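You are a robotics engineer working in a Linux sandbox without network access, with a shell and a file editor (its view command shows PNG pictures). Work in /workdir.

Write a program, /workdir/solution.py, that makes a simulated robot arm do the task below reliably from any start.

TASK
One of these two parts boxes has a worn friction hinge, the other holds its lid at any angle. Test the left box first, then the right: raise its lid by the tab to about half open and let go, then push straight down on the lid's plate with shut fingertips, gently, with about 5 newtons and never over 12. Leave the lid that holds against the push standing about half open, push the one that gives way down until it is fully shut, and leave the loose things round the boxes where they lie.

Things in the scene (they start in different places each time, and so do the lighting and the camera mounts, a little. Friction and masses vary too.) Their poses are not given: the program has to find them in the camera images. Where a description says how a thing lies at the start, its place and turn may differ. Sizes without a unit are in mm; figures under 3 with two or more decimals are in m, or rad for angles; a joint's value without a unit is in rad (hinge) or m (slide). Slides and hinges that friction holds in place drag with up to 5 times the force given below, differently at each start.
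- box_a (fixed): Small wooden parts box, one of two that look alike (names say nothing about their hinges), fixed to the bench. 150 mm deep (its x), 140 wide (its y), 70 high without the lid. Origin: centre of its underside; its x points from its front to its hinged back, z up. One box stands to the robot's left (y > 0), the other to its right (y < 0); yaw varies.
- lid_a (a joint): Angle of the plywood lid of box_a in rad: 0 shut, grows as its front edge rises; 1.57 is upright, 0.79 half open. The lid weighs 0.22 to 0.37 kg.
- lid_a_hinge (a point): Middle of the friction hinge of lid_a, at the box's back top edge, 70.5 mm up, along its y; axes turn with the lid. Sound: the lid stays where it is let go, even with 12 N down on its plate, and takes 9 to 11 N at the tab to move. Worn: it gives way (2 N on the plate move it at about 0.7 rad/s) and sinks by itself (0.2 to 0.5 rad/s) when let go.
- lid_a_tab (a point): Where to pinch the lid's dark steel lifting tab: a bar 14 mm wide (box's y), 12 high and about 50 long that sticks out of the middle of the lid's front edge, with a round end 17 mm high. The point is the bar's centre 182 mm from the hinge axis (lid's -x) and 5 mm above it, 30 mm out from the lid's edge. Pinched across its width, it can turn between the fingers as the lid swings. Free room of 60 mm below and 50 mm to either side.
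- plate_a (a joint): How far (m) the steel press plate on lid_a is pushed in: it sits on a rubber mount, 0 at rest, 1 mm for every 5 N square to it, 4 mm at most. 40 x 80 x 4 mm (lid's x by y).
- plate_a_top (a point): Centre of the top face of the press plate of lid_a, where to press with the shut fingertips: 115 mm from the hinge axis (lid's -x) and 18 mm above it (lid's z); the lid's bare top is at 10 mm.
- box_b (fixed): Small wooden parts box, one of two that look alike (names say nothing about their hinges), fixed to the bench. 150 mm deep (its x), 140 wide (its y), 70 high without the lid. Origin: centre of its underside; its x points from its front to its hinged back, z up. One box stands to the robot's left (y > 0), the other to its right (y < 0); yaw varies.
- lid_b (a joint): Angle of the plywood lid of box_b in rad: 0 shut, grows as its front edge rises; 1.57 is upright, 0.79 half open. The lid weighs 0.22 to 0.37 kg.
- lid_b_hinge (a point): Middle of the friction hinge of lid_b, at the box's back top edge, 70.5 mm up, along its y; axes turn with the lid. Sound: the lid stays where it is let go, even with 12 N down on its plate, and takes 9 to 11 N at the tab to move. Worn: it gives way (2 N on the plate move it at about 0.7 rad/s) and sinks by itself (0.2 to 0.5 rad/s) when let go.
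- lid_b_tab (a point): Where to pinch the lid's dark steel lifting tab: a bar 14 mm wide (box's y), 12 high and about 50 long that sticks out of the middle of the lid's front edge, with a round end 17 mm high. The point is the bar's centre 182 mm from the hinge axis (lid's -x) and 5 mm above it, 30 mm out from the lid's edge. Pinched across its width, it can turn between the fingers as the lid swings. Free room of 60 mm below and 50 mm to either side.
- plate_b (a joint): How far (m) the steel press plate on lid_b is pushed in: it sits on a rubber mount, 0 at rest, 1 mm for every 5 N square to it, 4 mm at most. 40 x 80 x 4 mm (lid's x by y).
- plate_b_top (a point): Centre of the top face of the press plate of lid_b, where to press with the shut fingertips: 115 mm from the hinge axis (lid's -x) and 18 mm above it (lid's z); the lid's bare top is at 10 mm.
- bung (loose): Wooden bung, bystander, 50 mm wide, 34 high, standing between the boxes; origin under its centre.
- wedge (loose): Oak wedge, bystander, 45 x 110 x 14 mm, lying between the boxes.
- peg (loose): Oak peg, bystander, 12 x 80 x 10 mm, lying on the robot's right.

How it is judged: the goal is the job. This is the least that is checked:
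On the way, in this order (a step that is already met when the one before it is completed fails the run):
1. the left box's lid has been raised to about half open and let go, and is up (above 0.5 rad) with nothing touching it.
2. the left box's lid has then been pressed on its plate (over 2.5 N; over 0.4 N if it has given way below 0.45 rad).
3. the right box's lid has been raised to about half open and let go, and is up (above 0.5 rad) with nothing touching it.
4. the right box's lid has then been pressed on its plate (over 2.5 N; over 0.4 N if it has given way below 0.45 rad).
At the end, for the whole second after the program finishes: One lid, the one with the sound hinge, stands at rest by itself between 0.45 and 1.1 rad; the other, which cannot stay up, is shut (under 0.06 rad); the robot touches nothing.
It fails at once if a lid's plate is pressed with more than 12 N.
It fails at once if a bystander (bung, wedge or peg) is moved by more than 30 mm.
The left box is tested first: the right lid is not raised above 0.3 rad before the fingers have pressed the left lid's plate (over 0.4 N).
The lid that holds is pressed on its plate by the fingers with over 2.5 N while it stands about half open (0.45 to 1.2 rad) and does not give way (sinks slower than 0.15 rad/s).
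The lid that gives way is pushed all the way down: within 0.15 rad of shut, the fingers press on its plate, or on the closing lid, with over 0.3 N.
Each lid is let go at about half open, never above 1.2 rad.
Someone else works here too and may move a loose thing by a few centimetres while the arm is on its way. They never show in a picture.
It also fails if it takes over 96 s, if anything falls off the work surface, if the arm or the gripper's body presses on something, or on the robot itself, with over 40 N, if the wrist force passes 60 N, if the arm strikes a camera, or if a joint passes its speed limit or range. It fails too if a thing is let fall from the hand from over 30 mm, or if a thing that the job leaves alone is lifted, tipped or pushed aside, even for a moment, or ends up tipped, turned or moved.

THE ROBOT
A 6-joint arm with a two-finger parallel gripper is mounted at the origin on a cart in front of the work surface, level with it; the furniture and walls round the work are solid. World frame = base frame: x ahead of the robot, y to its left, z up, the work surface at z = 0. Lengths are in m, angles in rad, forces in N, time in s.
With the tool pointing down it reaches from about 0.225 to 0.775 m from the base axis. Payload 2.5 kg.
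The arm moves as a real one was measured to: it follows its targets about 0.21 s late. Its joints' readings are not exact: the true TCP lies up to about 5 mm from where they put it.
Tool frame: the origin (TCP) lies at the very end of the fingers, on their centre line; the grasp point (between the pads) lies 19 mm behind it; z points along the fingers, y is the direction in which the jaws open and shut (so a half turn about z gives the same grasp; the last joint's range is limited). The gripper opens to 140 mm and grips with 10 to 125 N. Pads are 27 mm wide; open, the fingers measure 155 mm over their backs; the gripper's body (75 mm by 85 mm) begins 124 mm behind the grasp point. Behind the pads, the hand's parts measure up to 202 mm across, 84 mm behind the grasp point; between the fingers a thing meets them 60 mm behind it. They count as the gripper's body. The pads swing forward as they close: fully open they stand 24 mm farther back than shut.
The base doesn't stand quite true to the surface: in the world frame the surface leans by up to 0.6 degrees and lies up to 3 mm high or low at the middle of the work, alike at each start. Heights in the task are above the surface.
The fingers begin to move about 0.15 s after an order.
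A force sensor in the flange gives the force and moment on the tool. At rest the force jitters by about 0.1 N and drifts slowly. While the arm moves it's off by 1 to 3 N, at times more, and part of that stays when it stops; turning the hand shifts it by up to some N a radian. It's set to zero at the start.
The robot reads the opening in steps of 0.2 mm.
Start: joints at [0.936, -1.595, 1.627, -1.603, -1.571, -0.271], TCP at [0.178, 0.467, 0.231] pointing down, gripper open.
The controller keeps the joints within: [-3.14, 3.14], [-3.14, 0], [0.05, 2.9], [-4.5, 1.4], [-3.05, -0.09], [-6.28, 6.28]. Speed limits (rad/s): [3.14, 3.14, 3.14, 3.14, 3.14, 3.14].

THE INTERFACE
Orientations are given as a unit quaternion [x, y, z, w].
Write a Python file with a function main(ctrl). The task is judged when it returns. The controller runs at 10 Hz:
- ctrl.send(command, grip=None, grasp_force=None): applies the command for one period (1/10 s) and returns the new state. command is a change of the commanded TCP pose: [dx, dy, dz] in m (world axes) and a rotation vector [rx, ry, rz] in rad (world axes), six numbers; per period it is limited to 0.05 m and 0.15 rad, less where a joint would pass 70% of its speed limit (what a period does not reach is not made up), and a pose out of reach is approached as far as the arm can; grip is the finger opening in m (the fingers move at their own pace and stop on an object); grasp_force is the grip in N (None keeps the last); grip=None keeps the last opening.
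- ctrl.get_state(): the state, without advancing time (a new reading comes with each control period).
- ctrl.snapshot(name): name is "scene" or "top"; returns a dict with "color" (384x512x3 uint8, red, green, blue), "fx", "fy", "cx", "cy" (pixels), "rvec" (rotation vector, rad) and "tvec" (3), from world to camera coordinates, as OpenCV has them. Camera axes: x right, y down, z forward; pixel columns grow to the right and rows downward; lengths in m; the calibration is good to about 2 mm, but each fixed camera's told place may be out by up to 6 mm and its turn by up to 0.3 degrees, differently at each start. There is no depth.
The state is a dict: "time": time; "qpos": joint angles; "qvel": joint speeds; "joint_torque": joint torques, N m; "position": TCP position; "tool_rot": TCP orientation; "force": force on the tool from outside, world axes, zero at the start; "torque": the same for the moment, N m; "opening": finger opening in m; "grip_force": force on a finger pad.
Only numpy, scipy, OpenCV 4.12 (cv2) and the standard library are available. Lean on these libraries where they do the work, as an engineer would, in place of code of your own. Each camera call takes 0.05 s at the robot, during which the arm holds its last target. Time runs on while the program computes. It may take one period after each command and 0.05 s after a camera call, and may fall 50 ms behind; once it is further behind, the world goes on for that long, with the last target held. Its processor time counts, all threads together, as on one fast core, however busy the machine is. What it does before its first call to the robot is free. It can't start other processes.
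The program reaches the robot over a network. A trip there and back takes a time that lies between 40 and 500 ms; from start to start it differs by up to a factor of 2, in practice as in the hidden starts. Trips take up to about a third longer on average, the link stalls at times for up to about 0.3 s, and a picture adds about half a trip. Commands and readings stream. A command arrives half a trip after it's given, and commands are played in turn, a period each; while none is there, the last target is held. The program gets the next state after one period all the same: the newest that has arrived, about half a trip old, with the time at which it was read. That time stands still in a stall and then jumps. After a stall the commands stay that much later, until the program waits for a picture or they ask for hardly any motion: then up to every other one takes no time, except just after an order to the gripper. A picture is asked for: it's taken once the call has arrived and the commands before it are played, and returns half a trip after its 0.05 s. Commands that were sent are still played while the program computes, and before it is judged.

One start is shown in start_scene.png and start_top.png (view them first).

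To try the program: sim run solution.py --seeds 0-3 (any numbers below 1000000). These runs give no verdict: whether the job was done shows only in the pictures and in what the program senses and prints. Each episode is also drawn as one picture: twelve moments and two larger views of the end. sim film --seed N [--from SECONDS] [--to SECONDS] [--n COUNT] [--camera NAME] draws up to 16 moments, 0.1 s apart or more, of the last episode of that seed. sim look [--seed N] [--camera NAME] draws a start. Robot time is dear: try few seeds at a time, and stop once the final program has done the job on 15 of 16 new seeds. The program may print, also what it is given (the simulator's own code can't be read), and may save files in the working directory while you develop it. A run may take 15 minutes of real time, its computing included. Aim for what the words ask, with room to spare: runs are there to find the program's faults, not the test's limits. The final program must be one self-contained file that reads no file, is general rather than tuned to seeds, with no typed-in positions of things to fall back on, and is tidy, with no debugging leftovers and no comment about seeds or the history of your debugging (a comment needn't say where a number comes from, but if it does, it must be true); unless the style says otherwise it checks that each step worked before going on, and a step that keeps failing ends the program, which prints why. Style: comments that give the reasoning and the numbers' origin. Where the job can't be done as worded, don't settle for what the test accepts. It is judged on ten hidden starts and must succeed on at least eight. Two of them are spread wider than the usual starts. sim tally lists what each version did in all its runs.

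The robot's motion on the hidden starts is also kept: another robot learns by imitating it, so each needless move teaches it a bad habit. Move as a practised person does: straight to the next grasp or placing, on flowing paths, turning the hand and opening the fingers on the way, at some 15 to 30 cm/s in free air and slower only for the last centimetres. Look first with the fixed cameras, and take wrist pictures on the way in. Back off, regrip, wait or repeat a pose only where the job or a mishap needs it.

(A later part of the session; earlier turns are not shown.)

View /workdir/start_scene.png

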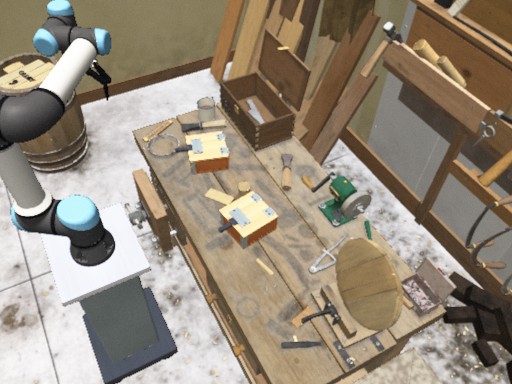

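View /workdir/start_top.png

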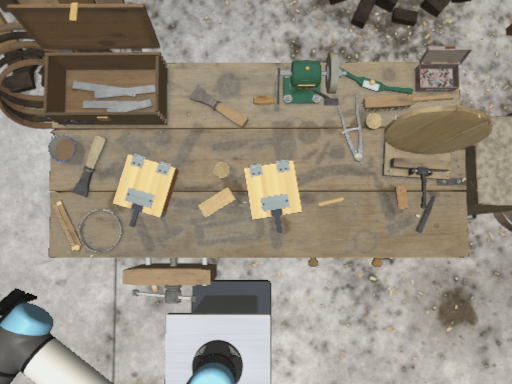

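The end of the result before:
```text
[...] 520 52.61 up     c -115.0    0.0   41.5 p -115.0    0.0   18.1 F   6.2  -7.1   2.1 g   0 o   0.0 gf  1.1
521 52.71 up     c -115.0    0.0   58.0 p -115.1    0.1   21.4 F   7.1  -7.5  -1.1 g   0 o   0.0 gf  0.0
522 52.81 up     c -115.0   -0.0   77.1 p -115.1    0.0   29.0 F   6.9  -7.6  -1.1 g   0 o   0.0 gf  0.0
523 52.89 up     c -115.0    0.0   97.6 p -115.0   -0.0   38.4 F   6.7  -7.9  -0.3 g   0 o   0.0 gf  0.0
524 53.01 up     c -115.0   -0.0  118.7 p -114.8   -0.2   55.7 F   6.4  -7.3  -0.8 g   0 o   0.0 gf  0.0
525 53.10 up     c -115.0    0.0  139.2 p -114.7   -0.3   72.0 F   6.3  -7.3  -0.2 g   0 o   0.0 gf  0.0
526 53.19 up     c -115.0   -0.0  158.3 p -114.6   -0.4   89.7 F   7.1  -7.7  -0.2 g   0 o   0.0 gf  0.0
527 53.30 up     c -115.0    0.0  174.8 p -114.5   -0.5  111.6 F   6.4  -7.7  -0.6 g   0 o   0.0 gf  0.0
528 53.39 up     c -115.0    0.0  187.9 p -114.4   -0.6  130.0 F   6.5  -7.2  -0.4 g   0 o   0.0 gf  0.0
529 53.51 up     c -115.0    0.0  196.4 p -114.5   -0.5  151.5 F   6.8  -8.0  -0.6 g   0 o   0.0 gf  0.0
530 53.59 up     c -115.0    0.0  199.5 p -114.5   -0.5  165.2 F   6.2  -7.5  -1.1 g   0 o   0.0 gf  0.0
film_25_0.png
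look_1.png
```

View /workdir/pics/film_25_0.png

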